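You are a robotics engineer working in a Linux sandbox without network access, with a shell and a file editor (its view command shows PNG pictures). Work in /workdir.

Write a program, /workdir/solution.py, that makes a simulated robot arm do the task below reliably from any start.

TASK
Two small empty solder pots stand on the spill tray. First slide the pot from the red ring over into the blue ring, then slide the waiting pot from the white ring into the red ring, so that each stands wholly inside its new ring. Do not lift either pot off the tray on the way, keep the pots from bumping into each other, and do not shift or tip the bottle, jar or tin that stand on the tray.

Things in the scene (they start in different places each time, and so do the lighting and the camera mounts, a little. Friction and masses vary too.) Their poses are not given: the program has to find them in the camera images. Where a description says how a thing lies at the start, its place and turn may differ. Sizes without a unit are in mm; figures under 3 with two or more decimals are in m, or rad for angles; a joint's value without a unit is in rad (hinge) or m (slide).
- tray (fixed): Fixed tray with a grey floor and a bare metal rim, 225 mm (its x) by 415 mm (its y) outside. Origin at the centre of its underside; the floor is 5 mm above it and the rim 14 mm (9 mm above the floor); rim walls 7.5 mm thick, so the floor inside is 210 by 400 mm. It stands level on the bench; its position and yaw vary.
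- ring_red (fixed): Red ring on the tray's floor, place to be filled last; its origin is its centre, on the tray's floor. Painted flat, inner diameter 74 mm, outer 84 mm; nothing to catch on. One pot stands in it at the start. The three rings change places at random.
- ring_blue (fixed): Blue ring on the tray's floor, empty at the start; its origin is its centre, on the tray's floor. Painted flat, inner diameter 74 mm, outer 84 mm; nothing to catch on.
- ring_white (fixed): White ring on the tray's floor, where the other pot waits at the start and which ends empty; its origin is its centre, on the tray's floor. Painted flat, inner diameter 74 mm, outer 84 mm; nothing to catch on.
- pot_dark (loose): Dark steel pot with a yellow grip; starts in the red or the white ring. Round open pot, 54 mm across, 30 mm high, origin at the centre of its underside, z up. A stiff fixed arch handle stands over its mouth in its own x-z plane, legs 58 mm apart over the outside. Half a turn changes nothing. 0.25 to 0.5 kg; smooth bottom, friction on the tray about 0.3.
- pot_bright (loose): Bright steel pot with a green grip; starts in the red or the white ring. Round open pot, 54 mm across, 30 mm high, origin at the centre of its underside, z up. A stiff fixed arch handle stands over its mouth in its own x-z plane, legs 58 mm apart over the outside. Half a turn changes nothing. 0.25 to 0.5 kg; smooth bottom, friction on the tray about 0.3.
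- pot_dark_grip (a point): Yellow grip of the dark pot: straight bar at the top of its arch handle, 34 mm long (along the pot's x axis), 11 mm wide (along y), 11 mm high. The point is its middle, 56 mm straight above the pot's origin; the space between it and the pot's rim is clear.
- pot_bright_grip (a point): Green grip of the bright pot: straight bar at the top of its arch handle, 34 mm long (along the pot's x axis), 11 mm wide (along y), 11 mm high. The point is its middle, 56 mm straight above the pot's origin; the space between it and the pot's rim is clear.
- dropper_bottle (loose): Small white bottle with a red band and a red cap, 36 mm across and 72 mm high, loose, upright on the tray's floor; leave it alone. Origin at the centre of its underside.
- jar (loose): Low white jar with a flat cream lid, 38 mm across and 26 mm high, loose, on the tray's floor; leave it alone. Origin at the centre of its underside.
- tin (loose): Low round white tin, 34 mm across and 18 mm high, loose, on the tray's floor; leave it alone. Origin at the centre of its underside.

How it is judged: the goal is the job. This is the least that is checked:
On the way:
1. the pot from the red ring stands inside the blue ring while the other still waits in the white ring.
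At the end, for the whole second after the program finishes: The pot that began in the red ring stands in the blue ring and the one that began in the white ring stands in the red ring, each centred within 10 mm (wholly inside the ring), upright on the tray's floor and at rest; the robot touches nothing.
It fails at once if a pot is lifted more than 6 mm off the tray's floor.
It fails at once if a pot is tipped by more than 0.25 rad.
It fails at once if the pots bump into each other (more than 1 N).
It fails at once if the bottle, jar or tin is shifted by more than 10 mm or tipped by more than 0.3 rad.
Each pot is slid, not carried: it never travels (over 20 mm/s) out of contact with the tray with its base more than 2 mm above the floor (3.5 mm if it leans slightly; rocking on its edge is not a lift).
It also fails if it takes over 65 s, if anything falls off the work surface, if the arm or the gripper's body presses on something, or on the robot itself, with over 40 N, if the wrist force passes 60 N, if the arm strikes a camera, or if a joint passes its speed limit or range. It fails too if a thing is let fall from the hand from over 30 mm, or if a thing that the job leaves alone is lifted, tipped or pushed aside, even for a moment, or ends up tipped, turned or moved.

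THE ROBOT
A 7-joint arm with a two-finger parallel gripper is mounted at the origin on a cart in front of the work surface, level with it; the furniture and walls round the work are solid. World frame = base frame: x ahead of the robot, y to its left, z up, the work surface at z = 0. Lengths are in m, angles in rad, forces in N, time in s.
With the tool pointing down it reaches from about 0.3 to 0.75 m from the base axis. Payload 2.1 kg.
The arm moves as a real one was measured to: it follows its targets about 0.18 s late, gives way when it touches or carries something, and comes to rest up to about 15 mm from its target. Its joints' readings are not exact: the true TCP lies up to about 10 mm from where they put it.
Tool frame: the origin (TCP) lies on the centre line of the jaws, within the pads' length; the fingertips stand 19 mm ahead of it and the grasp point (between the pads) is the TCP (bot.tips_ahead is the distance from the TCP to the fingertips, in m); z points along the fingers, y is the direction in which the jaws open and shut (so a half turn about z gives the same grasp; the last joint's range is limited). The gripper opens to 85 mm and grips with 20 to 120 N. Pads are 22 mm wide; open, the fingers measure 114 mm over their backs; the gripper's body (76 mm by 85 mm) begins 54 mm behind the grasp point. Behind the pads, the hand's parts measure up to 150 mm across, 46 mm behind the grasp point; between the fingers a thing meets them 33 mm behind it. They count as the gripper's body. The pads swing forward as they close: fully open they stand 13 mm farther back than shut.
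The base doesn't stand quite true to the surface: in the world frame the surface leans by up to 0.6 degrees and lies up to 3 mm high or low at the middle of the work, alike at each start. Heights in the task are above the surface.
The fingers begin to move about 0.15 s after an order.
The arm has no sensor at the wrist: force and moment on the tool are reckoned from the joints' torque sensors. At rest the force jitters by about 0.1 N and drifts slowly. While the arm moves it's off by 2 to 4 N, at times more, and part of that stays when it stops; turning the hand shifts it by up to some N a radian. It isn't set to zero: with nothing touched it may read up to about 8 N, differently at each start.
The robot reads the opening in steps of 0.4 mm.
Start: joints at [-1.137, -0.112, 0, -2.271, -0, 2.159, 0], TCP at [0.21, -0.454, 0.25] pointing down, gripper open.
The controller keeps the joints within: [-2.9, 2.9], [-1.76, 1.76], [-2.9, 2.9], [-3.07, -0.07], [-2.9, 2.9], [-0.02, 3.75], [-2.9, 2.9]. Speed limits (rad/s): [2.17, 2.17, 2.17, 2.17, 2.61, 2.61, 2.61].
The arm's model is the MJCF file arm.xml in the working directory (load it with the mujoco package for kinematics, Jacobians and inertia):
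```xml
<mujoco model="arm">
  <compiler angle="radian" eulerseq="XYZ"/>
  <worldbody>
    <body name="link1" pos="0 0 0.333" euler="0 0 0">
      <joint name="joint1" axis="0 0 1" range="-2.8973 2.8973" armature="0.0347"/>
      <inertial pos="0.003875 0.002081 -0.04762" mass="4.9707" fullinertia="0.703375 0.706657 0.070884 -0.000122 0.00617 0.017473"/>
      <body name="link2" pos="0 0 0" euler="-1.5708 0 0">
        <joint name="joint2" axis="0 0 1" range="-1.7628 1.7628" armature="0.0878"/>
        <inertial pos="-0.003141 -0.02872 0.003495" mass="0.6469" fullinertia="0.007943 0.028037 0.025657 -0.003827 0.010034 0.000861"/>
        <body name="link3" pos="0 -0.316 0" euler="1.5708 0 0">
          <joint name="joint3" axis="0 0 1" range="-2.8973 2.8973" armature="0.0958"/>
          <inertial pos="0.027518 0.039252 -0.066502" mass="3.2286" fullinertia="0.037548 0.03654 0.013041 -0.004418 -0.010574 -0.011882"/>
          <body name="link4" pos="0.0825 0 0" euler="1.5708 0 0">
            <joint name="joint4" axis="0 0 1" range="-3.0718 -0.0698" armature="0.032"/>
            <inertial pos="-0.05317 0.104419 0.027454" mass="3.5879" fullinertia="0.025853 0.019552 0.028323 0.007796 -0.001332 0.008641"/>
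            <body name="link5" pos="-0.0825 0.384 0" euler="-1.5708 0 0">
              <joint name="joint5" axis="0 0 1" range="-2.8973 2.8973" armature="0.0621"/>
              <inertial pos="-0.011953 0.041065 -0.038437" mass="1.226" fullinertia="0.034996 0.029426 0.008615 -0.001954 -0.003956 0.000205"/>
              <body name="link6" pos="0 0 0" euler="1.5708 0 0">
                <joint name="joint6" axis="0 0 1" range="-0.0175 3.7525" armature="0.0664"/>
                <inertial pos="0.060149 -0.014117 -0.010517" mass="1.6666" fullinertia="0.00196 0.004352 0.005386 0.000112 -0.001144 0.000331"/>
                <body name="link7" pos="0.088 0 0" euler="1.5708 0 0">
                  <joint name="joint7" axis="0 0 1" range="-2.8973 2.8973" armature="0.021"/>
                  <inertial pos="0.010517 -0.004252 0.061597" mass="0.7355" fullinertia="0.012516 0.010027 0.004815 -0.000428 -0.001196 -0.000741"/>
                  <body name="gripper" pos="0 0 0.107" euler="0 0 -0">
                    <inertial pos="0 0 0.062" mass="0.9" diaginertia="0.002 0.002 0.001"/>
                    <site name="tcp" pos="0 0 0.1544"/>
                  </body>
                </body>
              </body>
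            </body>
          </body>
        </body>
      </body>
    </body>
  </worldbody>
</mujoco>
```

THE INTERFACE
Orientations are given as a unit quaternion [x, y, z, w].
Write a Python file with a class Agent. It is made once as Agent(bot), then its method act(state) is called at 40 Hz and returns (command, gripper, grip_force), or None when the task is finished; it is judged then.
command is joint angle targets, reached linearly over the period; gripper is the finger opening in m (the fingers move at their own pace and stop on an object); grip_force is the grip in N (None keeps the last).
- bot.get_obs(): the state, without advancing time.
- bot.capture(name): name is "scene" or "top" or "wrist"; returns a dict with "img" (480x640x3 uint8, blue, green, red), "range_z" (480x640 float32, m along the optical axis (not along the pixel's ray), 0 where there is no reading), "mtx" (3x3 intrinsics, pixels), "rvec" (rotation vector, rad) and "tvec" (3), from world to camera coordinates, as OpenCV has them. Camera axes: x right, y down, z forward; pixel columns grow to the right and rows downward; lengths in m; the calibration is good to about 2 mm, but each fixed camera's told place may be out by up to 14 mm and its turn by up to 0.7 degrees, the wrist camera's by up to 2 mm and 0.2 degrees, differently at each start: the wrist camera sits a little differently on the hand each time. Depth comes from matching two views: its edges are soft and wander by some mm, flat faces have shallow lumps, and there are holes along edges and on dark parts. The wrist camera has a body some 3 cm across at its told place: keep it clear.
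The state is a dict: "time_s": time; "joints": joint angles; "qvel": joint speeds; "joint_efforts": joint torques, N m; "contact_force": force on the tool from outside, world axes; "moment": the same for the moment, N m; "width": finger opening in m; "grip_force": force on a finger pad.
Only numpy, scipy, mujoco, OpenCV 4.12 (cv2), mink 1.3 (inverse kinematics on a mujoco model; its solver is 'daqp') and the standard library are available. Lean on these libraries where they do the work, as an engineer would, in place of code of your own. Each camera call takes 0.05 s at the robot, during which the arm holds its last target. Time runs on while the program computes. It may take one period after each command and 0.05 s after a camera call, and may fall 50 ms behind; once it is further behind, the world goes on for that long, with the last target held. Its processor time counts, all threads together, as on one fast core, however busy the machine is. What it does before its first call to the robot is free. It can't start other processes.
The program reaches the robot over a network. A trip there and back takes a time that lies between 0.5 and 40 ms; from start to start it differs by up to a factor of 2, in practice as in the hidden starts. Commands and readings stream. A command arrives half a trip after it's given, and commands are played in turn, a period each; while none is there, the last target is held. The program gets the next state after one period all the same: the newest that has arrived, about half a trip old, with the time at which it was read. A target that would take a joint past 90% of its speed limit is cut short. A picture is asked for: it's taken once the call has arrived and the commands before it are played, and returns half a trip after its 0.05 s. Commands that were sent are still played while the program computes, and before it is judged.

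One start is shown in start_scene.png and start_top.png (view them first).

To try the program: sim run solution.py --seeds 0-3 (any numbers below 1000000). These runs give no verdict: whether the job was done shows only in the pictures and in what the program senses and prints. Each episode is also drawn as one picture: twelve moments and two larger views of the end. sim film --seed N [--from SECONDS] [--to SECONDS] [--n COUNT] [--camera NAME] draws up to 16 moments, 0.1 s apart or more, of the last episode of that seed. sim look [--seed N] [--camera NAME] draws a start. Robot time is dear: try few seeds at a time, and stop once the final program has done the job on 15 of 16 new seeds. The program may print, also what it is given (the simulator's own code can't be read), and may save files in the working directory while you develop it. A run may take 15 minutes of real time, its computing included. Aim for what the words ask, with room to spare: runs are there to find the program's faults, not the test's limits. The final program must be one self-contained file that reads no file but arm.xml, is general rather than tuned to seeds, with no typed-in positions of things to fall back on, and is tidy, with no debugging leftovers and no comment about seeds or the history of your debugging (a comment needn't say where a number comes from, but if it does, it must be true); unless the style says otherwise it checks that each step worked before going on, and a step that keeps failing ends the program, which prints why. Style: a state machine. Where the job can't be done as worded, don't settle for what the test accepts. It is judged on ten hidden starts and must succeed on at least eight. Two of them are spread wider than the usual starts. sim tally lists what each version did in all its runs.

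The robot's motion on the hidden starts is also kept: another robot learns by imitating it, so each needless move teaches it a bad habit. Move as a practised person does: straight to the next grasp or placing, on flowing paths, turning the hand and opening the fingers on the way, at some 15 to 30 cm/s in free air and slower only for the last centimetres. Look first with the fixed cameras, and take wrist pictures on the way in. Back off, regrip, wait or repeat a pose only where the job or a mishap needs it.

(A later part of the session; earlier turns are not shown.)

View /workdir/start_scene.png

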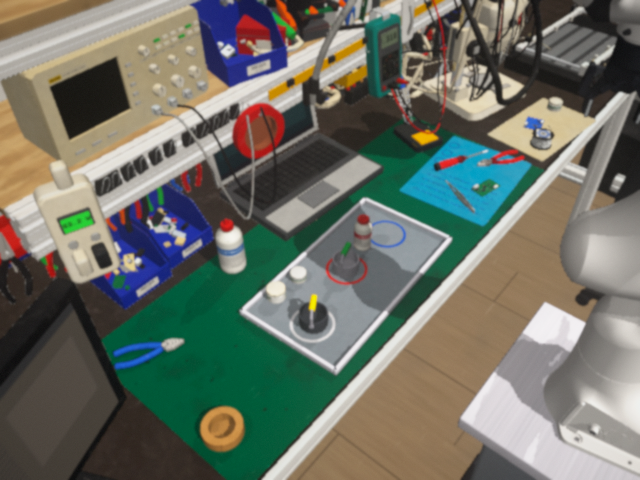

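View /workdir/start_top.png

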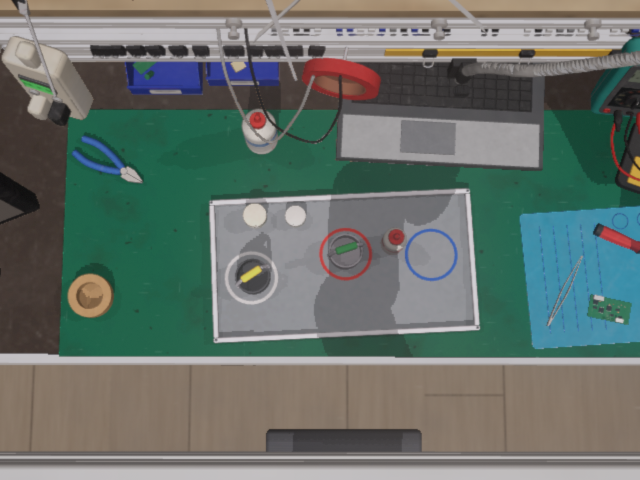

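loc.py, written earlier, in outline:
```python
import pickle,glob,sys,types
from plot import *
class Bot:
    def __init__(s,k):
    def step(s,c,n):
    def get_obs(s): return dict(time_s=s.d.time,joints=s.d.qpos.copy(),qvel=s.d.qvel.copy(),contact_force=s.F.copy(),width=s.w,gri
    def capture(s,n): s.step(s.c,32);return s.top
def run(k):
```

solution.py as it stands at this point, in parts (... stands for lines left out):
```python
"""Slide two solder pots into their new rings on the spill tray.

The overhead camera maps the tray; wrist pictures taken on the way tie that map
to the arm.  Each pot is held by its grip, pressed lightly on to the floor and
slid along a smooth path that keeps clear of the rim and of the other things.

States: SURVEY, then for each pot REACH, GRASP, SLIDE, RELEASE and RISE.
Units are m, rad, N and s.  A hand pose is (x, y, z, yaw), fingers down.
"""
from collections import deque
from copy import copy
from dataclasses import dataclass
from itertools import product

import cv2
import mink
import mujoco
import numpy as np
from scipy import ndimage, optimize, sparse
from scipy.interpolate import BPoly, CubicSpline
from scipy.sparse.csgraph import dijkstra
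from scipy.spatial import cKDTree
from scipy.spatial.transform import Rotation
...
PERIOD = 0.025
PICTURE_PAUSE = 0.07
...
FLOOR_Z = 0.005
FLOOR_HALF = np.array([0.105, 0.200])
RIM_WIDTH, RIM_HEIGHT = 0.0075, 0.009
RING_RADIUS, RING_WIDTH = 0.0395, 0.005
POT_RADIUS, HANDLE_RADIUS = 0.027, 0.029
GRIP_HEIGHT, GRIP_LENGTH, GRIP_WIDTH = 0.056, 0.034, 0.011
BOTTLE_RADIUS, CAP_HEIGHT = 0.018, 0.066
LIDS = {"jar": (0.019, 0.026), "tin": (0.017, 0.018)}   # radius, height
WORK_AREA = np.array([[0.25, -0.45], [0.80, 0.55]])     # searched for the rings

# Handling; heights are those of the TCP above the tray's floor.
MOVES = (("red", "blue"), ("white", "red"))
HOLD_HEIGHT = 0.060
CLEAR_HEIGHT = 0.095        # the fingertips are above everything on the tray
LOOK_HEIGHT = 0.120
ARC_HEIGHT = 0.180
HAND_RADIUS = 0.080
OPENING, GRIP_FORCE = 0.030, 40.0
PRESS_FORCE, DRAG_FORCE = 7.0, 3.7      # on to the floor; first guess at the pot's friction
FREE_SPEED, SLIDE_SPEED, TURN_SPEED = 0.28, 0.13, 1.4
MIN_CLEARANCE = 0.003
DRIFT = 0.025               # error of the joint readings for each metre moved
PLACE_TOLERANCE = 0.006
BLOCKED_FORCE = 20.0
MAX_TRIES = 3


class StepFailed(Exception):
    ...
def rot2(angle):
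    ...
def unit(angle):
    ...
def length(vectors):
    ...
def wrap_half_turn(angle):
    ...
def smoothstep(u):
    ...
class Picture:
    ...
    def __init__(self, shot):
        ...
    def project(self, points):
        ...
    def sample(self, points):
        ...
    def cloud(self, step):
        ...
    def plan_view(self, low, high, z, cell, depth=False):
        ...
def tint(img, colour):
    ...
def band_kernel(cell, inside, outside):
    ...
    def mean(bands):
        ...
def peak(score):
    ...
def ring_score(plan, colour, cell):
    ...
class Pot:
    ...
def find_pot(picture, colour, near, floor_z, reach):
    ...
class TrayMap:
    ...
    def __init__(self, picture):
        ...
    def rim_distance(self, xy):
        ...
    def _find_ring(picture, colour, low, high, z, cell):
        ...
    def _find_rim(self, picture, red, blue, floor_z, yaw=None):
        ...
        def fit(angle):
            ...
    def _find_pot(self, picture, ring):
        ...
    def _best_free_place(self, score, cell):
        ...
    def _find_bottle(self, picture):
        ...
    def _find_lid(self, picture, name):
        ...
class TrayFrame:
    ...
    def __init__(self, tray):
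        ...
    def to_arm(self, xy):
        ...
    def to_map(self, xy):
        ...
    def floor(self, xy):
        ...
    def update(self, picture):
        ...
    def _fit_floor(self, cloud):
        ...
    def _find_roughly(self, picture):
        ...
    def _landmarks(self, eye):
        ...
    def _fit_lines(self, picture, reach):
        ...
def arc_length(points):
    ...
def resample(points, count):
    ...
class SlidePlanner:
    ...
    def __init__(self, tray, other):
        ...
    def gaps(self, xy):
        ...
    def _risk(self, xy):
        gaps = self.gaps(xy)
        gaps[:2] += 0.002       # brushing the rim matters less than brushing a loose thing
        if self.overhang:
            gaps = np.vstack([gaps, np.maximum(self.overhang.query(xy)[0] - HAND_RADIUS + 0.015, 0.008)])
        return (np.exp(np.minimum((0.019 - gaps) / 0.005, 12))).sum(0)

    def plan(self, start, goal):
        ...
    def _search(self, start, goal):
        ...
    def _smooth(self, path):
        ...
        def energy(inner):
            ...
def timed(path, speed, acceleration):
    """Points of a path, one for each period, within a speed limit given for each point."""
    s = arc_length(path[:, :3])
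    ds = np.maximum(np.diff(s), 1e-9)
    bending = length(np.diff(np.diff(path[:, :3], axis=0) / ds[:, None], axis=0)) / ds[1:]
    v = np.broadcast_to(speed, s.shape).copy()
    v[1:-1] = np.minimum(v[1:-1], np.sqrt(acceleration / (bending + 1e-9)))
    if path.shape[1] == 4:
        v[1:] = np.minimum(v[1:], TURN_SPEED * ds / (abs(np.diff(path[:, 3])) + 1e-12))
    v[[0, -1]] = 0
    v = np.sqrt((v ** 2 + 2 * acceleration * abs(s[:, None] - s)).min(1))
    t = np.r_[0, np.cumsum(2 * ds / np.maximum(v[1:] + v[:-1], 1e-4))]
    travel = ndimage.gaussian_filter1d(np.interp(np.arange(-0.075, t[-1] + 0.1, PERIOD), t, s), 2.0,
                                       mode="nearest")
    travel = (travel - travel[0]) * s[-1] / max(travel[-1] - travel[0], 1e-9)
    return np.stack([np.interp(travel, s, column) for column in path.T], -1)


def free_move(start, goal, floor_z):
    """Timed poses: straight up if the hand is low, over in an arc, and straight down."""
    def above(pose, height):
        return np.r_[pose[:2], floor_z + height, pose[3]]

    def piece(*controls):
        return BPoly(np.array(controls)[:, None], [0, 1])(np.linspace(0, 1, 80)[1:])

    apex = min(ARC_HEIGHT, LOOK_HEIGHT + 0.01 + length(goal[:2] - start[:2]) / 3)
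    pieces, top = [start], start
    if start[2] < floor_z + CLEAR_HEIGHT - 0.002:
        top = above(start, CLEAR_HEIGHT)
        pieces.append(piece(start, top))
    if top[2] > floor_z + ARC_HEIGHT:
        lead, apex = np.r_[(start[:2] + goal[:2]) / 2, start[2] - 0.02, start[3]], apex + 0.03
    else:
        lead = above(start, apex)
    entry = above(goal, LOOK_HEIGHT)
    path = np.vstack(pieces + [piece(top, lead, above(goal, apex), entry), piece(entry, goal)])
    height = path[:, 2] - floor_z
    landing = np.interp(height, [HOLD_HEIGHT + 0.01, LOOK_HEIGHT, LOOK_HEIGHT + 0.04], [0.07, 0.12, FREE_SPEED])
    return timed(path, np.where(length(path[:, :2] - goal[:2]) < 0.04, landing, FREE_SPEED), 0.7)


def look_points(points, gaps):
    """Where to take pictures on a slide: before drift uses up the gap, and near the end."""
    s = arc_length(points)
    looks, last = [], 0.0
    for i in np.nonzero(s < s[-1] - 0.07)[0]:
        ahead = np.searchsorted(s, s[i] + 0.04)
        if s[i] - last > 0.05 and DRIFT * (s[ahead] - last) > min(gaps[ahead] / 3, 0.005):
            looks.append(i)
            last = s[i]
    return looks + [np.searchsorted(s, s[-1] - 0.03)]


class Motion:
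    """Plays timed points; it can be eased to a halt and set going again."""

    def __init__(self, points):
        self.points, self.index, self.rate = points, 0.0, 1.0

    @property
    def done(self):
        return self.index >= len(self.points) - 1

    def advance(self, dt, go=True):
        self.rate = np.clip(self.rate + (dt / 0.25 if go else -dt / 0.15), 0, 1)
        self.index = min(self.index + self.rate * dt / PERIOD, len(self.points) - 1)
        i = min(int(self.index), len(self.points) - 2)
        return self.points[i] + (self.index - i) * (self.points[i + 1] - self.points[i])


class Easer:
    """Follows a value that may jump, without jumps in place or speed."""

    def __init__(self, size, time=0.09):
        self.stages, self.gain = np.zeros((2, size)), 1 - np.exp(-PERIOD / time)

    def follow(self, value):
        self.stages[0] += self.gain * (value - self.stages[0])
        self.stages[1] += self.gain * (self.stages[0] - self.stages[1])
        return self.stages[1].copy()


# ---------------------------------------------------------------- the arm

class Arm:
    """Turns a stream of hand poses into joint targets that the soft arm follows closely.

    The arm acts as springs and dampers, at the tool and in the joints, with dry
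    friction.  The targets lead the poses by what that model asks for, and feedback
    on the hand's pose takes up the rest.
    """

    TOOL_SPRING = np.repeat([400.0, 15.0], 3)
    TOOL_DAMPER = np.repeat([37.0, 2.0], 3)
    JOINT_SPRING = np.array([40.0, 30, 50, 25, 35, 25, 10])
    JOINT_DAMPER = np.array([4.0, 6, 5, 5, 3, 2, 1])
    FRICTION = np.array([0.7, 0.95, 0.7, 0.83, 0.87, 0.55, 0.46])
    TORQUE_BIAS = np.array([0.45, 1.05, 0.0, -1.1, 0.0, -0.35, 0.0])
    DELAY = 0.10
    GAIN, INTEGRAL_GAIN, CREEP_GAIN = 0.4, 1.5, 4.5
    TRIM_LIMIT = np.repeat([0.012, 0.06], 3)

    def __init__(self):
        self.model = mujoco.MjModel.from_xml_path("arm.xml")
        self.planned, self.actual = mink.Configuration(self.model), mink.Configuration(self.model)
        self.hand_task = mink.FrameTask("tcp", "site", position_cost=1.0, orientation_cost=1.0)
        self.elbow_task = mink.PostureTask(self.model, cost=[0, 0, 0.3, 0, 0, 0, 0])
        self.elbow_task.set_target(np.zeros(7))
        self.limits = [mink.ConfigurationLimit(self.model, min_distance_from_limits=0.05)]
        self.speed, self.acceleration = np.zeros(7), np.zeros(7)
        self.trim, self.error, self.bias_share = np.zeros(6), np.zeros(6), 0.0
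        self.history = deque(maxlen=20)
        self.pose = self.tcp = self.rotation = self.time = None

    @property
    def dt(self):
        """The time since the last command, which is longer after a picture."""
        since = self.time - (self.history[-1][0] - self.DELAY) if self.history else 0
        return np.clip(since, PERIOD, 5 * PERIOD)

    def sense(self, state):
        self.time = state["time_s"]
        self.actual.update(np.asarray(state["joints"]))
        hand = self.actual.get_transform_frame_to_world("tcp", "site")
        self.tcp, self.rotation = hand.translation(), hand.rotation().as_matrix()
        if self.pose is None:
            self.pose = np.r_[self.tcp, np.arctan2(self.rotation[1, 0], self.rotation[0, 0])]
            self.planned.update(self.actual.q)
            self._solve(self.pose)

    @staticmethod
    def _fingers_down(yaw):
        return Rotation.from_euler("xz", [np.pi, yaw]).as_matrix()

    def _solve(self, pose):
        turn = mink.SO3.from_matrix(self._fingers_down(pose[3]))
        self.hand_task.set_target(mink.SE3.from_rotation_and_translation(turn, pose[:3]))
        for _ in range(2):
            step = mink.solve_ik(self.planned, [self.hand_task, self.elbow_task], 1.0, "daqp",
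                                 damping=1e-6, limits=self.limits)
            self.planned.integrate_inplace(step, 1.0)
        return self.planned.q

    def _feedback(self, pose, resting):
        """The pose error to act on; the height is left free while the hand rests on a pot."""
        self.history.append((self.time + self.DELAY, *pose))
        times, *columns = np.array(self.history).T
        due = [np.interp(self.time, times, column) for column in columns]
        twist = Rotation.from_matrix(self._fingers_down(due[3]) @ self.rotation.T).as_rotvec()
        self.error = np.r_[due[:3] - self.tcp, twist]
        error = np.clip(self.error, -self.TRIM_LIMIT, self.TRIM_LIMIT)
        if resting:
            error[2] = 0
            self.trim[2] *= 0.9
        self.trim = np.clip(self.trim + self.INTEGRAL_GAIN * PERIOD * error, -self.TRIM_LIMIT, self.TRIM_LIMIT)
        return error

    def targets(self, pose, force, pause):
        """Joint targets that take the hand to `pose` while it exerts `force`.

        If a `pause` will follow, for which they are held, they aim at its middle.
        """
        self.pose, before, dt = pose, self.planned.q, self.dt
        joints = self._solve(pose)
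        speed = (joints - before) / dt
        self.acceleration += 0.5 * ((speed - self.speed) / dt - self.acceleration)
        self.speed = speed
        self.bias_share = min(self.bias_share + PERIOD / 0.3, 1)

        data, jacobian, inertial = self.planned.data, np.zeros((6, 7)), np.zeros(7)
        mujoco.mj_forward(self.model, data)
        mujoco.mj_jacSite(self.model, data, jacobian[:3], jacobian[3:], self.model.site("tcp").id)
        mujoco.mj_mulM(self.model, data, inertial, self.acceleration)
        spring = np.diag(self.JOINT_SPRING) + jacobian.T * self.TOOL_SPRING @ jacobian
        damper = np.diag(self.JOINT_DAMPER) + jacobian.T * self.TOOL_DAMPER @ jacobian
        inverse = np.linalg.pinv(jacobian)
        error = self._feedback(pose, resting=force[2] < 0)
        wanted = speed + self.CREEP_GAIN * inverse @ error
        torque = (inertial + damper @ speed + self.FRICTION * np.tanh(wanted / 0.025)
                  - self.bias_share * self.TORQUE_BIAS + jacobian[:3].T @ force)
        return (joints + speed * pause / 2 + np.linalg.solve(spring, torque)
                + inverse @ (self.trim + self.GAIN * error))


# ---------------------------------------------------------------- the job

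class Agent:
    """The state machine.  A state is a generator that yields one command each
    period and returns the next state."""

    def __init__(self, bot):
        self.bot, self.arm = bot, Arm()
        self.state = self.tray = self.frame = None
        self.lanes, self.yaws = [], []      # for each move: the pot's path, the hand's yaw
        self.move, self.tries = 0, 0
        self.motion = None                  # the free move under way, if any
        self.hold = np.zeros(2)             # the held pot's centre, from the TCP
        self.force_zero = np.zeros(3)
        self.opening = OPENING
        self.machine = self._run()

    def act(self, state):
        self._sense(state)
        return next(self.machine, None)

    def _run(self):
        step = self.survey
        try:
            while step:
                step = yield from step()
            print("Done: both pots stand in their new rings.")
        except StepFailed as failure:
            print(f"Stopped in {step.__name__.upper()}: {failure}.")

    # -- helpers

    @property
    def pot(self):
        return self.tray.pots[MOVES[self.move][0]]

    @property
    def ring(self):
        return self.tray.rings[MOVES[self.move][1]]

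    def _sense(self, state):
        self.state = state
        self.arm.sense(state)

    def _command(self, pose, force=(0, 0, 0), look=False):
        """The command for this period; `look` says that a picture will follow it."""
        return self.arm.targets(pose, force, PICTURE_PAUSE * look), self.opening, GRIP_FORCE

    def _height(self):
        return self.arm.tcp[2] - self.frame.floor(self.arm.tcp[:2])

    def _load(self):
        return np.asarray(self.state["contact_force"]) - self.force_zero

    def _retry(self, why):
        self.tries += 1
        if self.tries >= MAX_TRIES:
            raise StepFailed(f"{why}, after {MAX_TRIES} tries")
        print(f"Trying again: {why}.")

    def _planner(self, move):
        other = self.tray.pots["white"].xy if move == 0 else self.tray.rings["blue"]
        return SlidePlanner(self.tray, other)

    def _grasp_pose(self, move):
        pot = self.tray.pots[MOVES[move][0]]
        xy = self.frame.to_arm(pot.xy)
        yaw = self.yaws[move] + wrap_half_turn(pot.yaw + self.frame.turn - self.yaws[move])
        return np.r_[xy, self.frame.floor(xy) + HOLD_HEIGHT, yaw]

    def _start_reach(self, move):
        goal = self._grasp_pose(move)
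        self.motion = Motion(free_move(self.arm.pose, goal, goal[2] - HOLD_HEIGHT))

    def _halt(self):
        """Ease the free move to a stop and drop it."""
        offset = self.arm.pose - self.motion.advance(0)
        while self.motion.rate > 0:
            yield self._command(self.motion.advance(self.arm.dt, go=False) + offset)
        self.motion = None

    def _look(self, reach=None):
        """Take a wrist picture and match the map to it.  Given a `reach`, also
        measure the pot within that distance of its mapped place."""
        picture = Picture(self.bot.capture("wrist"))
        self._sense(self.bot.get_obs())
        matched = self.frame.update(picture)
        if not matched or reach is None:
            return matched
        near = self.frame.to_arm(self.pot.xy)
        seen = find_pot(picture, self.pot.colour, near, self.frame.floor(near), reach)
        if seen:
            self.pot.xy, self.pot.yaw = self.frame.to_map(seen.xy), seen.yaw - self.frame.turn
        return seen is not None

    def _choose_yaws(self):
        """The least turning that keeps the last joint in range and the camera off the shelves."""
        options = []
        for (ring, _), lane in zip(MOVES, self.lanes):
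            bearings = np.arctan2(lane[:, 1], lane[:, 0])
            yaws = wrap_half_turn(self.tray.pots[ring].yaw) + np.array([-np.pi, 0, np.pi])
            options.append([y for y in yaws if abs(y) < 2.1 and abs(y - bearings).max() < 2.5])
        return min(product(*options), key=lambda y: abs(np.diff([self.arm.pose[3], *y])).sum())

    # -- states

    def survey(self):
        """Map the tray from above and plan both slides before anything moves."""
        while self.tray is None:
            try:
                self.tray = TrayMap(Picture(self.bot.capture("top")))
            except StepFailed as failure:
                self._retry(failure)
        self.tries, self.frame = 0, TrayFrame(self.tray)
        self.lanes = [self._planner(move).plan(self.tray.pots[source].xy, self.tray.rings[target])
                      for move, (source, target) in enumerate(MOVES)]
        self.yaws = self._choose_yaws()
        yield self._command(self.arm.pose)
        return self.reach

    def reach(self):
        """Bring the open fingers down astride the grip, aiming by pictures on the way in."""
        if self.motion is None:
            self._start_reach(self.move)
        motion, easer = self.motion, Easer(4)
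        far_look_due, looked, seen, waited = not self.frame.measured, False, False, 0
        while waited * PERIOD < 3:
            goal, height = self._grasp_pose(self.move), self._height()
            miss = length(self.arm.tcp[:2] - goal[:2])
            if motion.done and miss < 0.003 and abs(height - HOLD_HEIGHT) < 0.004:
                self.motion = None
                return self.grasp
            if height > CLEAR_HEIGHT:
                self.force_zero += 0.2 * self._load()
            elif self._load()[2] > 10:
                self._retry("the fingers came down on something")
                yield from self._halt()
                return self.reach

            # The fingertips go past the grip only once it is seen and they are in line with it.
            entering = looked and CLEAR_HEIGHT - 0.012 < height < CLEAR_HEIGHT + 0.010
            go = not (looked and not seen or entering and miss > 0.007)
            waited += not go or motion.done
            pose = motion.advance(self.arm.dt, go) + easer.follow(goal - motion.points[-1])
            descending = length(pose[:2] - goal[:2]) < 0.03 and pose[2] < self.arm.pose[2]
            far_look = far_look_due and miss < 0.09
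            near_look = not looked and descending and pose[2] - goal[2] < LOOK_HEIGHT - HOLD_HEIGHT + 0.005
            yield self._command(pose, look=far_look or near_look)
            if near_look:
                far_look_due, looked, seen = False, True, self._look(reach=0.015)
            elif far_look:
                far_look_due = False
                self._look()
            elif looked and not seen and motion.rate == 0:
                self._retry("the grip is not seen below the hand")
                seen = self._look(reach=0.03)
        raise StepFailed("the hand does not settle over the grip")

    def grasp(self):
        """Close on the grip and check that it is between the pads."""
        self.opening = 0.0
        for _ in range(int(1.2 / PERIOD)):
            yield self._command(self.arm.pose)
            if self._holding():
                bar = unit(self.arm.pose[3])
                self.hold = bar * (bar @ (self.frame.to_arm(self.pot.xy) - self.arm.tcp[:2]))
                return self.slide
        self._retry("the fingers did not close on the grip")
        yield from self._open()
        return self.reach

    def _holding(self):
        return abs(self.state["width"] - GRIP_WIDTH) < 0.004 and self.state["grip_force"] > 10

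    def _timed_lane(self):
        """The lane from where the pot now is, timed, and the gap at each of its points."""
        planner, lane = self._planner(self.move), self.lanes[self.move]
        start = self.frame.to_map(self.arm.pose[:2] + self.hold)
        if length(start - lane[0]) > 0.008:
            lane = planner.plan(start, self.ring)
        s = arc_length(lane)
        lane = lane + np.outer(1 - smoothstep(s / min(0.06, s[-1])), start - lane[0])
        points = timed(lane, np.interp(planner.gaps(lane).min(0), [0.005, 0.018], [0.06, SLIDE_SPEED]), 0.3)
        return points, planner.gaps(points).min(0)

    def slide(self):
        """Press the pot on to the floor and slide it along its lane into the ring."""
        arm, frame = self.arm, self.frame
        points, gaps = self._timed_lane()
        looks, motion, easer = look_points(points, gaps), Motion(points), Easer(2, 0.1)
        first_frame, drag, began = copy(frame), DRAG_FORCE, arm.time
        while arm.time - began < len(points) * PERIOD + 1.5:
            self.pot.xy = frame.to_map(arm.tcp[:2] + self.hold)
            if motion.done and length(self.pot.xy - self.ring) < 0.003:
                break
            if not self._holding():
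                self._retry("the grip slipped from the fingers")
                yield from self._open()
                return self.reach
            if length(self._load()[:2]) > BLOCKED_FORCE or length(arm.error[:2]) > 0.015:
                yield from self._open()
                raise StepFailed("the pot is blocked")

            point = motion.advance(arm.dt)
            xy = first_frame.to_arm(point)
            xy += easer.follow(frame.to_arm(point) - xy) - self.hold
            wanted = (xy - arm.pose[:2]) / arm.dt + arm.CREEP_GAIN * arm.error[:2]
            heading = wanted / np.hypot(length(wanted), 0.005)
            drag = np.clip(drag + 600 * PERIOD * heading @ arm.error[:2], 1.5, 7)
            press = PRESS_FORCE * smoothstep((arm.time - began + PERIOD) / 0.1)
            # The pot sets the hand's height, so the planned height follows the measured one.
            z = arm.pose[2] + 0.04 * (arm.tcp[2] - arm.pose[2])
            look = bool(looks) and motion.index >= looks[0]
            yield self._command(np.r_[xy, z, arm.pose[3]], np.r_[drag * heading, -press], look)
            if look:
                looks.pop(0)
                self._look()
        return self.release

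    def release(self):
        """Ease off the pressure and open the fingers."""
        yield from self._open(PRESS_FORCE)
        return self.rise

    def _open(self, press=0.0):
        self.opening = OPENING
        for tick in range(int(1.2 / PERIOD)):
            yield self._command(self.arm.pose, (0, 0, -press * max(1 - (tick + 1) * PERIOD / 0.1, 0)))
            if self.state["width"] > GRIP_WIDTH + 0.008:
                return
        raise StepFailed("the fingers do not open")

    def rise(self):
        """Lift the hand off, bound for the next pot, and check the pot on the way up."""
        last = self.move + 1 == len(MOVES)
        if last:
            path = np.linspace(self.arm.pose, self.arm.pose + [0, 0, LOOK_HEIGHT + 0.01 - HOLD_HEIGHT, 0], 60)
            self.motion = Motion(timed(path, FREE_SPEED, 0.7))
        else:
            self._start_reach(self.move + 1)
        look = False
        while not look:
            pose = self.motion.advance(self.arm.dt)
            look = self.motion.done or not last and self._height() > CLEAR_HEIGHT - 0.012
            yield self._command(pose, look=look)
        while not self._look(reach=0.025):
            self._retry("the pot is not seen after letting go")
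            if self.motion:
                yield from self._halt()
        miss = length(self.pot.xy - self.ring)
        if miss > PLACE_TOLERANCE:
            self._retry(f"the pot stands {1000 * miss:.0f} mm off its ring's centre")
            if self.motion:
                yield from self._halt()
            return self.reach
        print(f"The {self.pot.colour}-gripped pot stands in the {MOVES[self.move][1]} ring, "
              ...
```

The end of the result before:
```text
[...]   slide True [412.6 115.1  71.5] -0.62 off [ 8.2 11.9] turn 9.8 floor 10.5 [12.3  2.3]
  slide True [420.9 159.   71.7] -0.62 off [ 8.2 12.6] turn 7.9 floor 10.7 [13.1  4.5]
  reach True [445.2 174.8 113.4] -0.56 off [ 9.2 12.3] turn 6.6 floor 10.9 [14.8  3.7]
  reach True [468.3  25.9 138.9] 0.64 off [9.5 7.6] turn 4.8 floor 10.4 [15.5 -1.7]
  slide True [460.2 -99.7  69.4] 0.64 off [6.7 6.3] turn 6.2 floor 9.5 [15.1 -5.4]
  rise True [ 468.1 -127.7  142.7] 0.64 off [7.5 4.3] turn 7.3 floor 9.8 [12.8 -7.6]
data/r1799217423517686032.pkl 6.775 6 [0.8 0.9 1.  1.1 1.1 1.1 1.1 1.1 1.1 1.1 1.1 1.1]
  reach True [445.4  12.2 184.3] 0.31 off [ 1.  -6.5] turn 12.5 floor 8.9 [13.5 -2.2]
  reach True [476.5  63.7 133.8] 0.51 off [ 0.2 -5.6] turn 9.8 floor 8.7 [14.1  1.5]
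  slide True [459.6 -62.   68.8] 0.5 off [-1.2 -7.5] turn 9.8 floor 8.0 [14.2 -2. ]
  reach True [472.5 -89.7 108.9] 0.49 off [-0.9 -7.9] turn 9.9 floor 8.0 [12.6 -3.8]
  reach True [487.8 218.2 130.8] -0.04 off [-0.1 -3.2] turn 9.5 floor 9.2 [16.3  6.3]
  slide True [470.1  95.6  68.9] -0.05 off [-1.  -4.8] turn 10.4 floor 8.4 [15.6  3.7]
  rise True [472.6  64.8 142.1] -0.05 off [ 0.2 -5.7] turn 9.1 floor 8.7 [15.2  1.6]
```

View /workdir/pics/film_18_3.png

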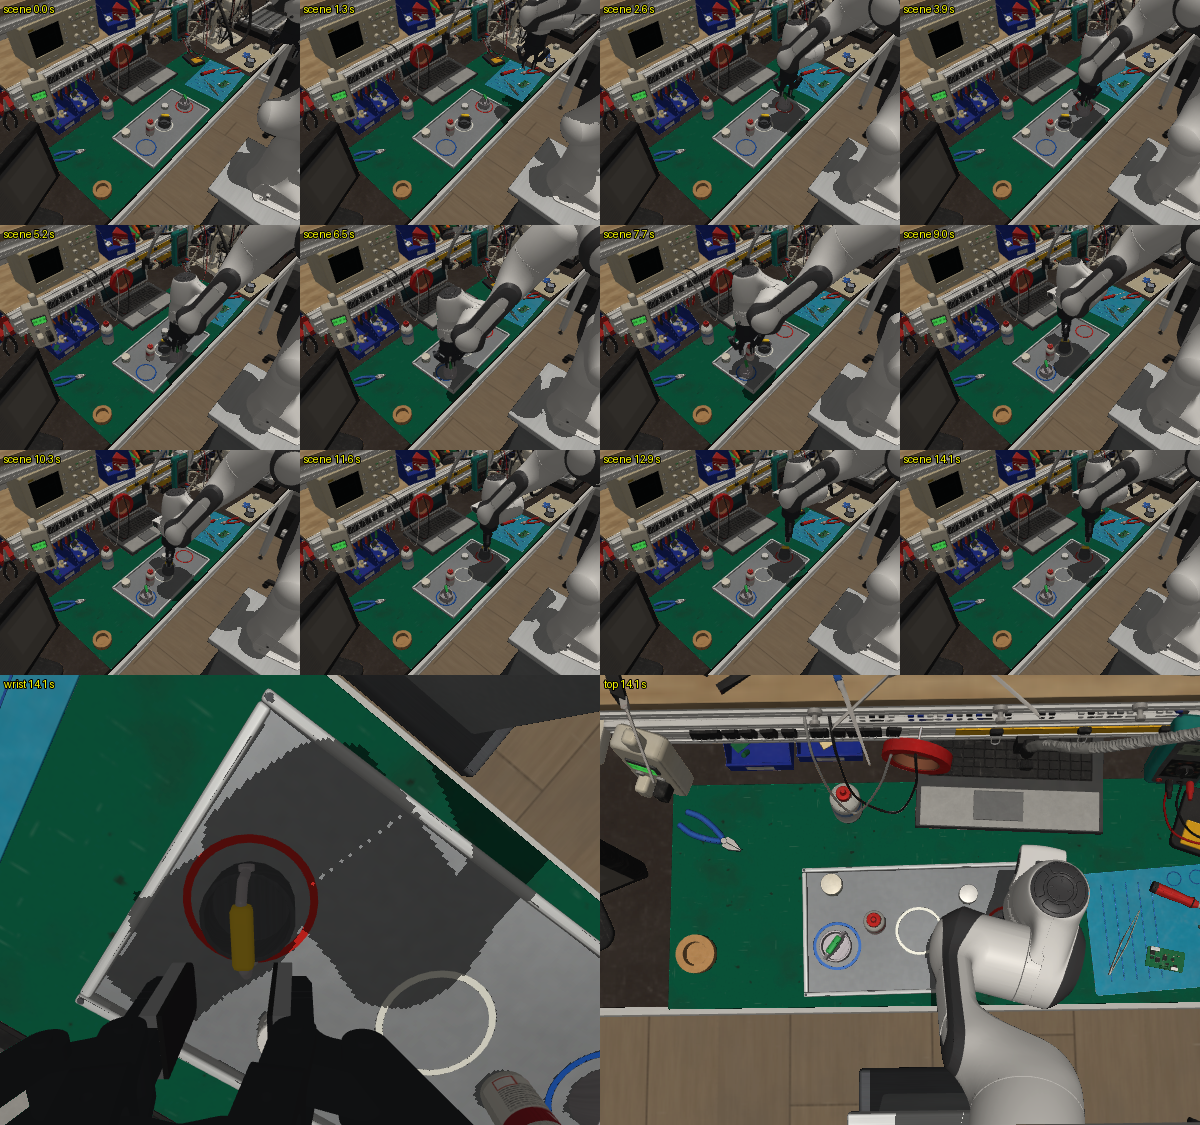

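```bash
cd /workdir; head -7 ed.py > ed2.py; cat >> ed2.py <<'E'
rep("""        v[1:] = np.minimum(v[1:], TURN_SPEED * ds / (abs(np.diff(path[:, 3])) + 1e-12))
""","""        last_joint = np.arctan2(path[:, 1], path[:, 0]) - path[:, 3]
        v[1:] = np.minimum(v[1:], TURN_SPEED * ds / (abs(np.diff(last_joint)) + 1e-12))
""")
rep("""        lead, apex = np.r_[(start[:2] + goal[:2]) / 2, start[2] - 0.02, start[3]], apex + 0.03
""","""        lead, apex = (start + goal) / 2, apex + 0.03
        lead[2] = start[2] - 0.02
""")
rep("MIN_CLEARANCE = 0.003","MIN_CLEARANCE = 0.001")
rep("DRIFT = 0.025  ","DRIFT = 0.028  ")
rep("""            gaps = np.vstack([gaps, np.maximum(self.overhang.query(xy)[0] - HAND_RADIUS + 0.015, 0.008)])
        return (np.exp(np.minimum((0.019 - gaps) / 0.005, 12))).sum(0)
""","""            gaps = np.vstack([gaps, np.maximum(self.overhang.query(xy)[0] - HAND_RADIUS, 0.002)])
        return np.exp(np.minimum((0.019 - gaps) / 0.005, 12)).sum(0)
""")
rep("HAND_RADIUS = 0.080","HAND_RADIUS = 0.070")
rep("""        self.lanes, self.yaws = [], []      # for each move: the pot's path, the hand's yaw
""","""        self.yaws = []                      # the hand's yaw for each move
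        self.planner = self.lane = None     # for the slide at hand
""")
between("    def _planner(","    def _grasp_pose","")
between("    def _look(self","    def _choose_yaws",'''    def _look(self):
        """Take a wrist picture and match the map to it; gives the picture if it matched."""
        picture = Picture(self.bot.capture("wrist"))
        self._sense(self.bot.get_obs())
        return picture if self.frame.update(picture) else None

    def _measure_pot(self, picture):
        """Put the pot on the map where a matched picture shows it; tells if it was seen."""
        near = self.frame.to_arm(self.pot.xy)
        seen = picture and find_pot(picture, self.pot.colour, near, self.frame.floor(near), 0.025)
        if seen:
            self.pot.xy, self.pot.yaw = self.frame.to_map(seen.xy), seen.yaw - self.frame.turn
        return bool(seen)

    def _holding(self):
        return abs(self.state["width"] - GRIP_WIDTH) < 0.004 and self.state["grip_force"] > 10

    def _open(self, press=0.0):
        self.opening = OPENING
        for tick in range(int(1.2 / PERIOD)):
            yield self._command(self.arm.pose, (0, 0, -press * max(1 - (tick + 1) * PERIOD / 0.1, 0)))
            if self.state["width"] > GRIP_WIDTH + 0.008:
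                return
        raise StepFailed("the fingers do not open")

    def _timed_lane(self):
        """The lane, begun just where the held pot is and timed, and the gap at each point."""
        s = arc_length(self.lane)
        offset = self.frame.to_map(self.arm.pose[:2] + self.hold) - self.lane[0]
        lane = self.lane + np.outer(1 - smoothstep(s / min(0.06, s[-1])), offset)
        speed = np.interp(self.planner.gaps(lane).min(0), [0.005, 0.018], [0.06, SLIDE_SPEED])
        points = timed(lane, speed, 0.3)
        return points, self.planner.gaps(points).min(0)

''')
rep("def _choose_yaws(self):","def _choose_yaws(self, lanes):")
rep("zip(MOVES, self.lanes)","zip(MOVES, lanes)")
between("        self.lanes = [self._planner","        yield self._command(self.arm.pose)\n        return self.reach",'''        pots, rings = self.tray.pots, self.tray.rings
        self.yaws = self._choose_yaws([
            SlidePlanner(self.tray, pots["white"].xy).plan(pots["red"].xy, rings["blue"]),
            SlidePlanner(self.tray, rings["blue"]).plan(pots["white"].xy, rings["red"])])
''')
rep("Map the tray from above and plan both slides before anything moves.","Map the tray from above and see that both slides can be made before anything moves.")
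rep("far_look_due, looked, seen, waited = not self.frame.measured, False, False, 0","far_look_due, looked, matched, waited = not self.frame.measured, False, False, 0")
rep("elif self._load()[2] > 10:","elif looked and self._load()[2] > 10:")
rep("only once it is seen and they are in line with it","only when they are known to be in line with it")
rep("looked and not seen or entering","looked and not matched or entering")
between("            if near_look:\n","        raise StepFailed(\"the hand does not",'''            look_again = looked and not matched and motion.rate == 0
            if look_again:
                self._retry("the tray is not recognised below the hand")
            if near_look or look_again:
                picture = self._look()
                self._measure_pot(picture)
                far_look_due, looked, matched = False, True, picture is not None
            elif far_look:
                far_look_due = False
                self._look()
''')
between("    def grasp(self):","    def slide(self):",'''    def grasp(self):
        """Close on the grip, plan the lane meanwhile, and check that the grip is held."""
        self.opening = 0.0
        yield self._command(self.arm.pose)
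        other, = (pot for pot in self.tray.pots.values() if pot is not self.pot)
        self.planner = SlidePlanner(self.tray, other.xy)
        self.lane = self.planner.plan(self.pot.xy, self.ring)
        for _ in range(int(1.2 / PERIOD)):
            yield self._command(self.arm.pose)
            if self._holding():
                bar = unit(self.arm.pose[3])
                self.hold = bar * (bar @ (self.frame.to_arm(self.pot.xy) - self.arm.tcp[:2]))
                return self.slide
        yield from self._open()
        self._retry("the fingers did not close on the grip")
        return self.reach

''')
rep('''                self._retry("the grip slipped from the fingers")
                yield from self._open()
''','''                yield from self._open()
                self._retry("the grip slipped from the fingers")
''')
between("    def release(self):",None,'''    def release(self):
        """Ease off the pressure and open the fingers."""
        yield from self._open(PRESS_FORCE)
        return self.rise if self.move + 1 < len(MOVES) else self.inspect

    def rise(self):
        """Set off for the next pot, and check this one in a picture on the way up."""
        self._start_reach(self.move + 1)
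        look = False
        while not look:
            look = self.motion.done or self._height() > CLEAR_HEIGHT - 0.015
            yield self._command(self.motion.advance(self.arm.dt), look=look)
        if self._measure_pot(self._look()) and length(self.pot.xy - self.ring) < PLACE_TOLERANCE:
            return self._next_move()
        yield from self._halt()
        return self.inspect

    def inspect(self):
        """Lift the hand to above the pot and check that it stands in its ring."""
        xy = self.frame.to_arm(self.pot.xy) if self._height() > CLEAR_HEIGHT else self.arm.pose[:2]
        above = np.r_[xy, self.frame.floor(xy) + LOOK_HEIGHT + 0.01 + 0.02 * self.tries, self.arm.pose[3]]
        for pose in timed(np.linspace(self.arm.pose, above, 60), FREE_SPEED, 0.7):
            yield self._command(pose)
        if not self._measure_pot(self._look()):
            self._retry("the pot is not seen after letting go")
            return self.inspect
        miss = length(self.pot.xy - self.ring)
        if miss >= PLACE_TOLERANCE:
            self._retry(f"the pot stands {1000 * miss:.0f} mm off its ring's centre")
            return self.reach
        return self._next_move()
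''')
rep("    # -- states\n",'''    def _next_move(self):
        print(f"The pot with the {self.pot.colour} grip stands in the {MOVES[self.move][1]} ring, "
              f"{1000 * length(self.pot.xy - self.ring):.1f} mm off centre.")
        if self.move + 1 == len(MOVES):
            return None
        self.move, self.tries = self.move + 1, 0
        return self.reach

    # -- states
''')
rep("States: SURVEY, then for each pot REACH, GRASP, SLIDE, RELEASE and RISE.\n","States: SURVEY, then for each pot REACH, GRASP, SLIDE, RELEASE, and a check of\nthe result: in passing (RISE) or, at the end or in doubt, from above (INSPECT).\n")
open('solution.py','w').write(s)
E
python ed2.py; sed -i 's/s._planner(s.move).gaps/s.planner.gaps/' wrap.txt
cat > t7.py <<'E'
import pickle,glob,sys
import solution as S
from solution import *
np.set_printoptions(precision=2,suppress=True,linewidth=190)
op=S.peak;rec=[]
def pk(sc):
    p,v=op(sc);s=sc.copy();cv2.circle(s,tuple(int(x) for x in p[::-1]),12,-1,-1);rec.append((v,s[1:-1,1:-1].max()));return p,v
S.peak=pk
for f in sorted(glob.glob(sys.argv[1])):
    rec.clear();TrayMap(Picture(pickle.load(open(f,'rb'))['top']));print(' '.join(f'{a:.2f}/{b:.2f}' for a,b in rec))
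E
export OMP_NUM_THREADS=1 OPENBLAS_NUM_THREADS=1; echo "red blue | red blue white | bottle jar tin (best/runner-up)"; python t7.py 'data/g*'; python loc.py 4
cat > loc2.py <<'E'
# exercise the recovery branches in the local model
import loc,numpy as np
S=loc.S;om=S._Base._measure_pot;ol=S._Base._look;oh=S._Base._holding
def case(name,**k):
    print('--',name);cnt={'m':0,'l':0}
    def m(s,p):
        r=om(s,p);st=s.machine.gi_yieldfrom.__name__ if not s.machine.gi_running else s.log[-1]['name']
        if st in('rise','inspect'):
            cnt['m']+=1
            if cnt['m'] in k.get('unseen',()): return False
            if cnt['m'] in k.get('off',()): s.pot.xy=s.pot.xy+[.008,0]
        return r
    def l(s):
        cnt['l']+=1;r=ol(s);return None if cnt['l'] in k.get('blind',()) else r
    S._Base._measure_pot=m;S._Base._look=l;S._Base._holding=lambda s:oh(s) and not k.get('miss',lambda s:False)(s)
    print(loc.run(3))
case('unseen',unseen=(1,2));case('off',off=(1,));case('off last',off=(2,));case('blind',blind=(2,));case('always blind',blind=range(99));case('miss',miss=lambda s:s.tries==0 and s.move==0);case('slip',miss=lambda s:5<s.arm.time<5.1)
E
python loc2.py
```

```text
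red blue | red blue white | bottle jar tin (best/runner-up)
0.80/0.25 0.80/0.11 0.88/0.11 0.81/0.15 0.89/0.20 0.90/0.25 0.11/0.05 0.12/0.03
0.86/0.27 0.81/0.11 0.89/0.11 0.87/0.11 0.88/0.27 0.89/0.23 0.10/0.04 0.12/0.03
0.83/0.26 0.82/0.11 0.92/0.07 0.89/0.13 0.88/0.21 0.92/0.26 0.12/0.05 0.12/0.04
0.83/0.28 0.79/0.13 0.89/0.07 0.89/0.12 0.80/0.22 0.91/0.17 0.11/0.04 0.13/0.03
0.82/0.28 0.81/0.10 0.86/0.12 0.87/0.11 0.91/0.23 0.91/0.23 0.12/0.04 0.12/0.03
0.81/0.22 0.76/0.11 0.86/0.11 0.78/0.10 0.81/0.22 0.72/0.17 0.10/0.04 0.11/0.04
0.81/0.24 0.82/0.11 0.87/0.11 0.86/0.09 0.66/0.21 0.91/0.23 0.08/0.04 0.07/0.03
0.84/0.31 0.85/0.11 0.91/0.11 0.91/0.12 0.90/0.24 0.96/0.27 0.12/0.06 0.12/0.04
0.84/0.26 0.76/0.13 0.86/0.11 0.85/0.13 0.90/0.22 0.90/0.27 0.11/0.04 0.12/0.03
0.83/0.26 0.75/0.12 0.90/0.11 0.82/0.10 0.85/0.31 0.91/0.25 0.10/0.07 0.12/0.03
0.84/0.28 0.85/0.12 0.91/0.07 0.91/0.14 0.73/0.20 0.92/0.18 0.13/0.06 0.14/0.05
0.84/0.25 0.80/0.10 0.87/0.06 0.85/0.12 0.89/0.24 0.77/0.20 0.12/0.05 0.13/0.05
Traceback (most recent call last):
  File "/workdir/loc.py", line 47, in <module>
    else: print(run(int(sys.argv[1])))
                ~~~^^^^^^^^^^^^^^^^^^
  File "/workdir/loc.py", line 35, in run
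    r=a.act(b.get_obs());S.find_pot=lambda p,c,near,z,reach:S.Pot(c,near,a.pot.yaw)
  File "<string>", line 967, in act
  File "<string>", line 705, in act
  File "<string>", line 711, in _run
  File "<string>", line 810, in survey
TypeError: Agent._choose_yaws() missing 1 required positional argument: 'lanes'
Traceback (most recent call last):
  File "/workdir/loc2.py", line 3, in <module>
    S=loc.S;om=S._Base._measure_pot;ol=S._Base._look;oh=S._Base._holding
               ^^^^^^^^^^^^^^^^^^^^
AttributeError: type object 'Agent' has no attribute '_measure_pot'
```

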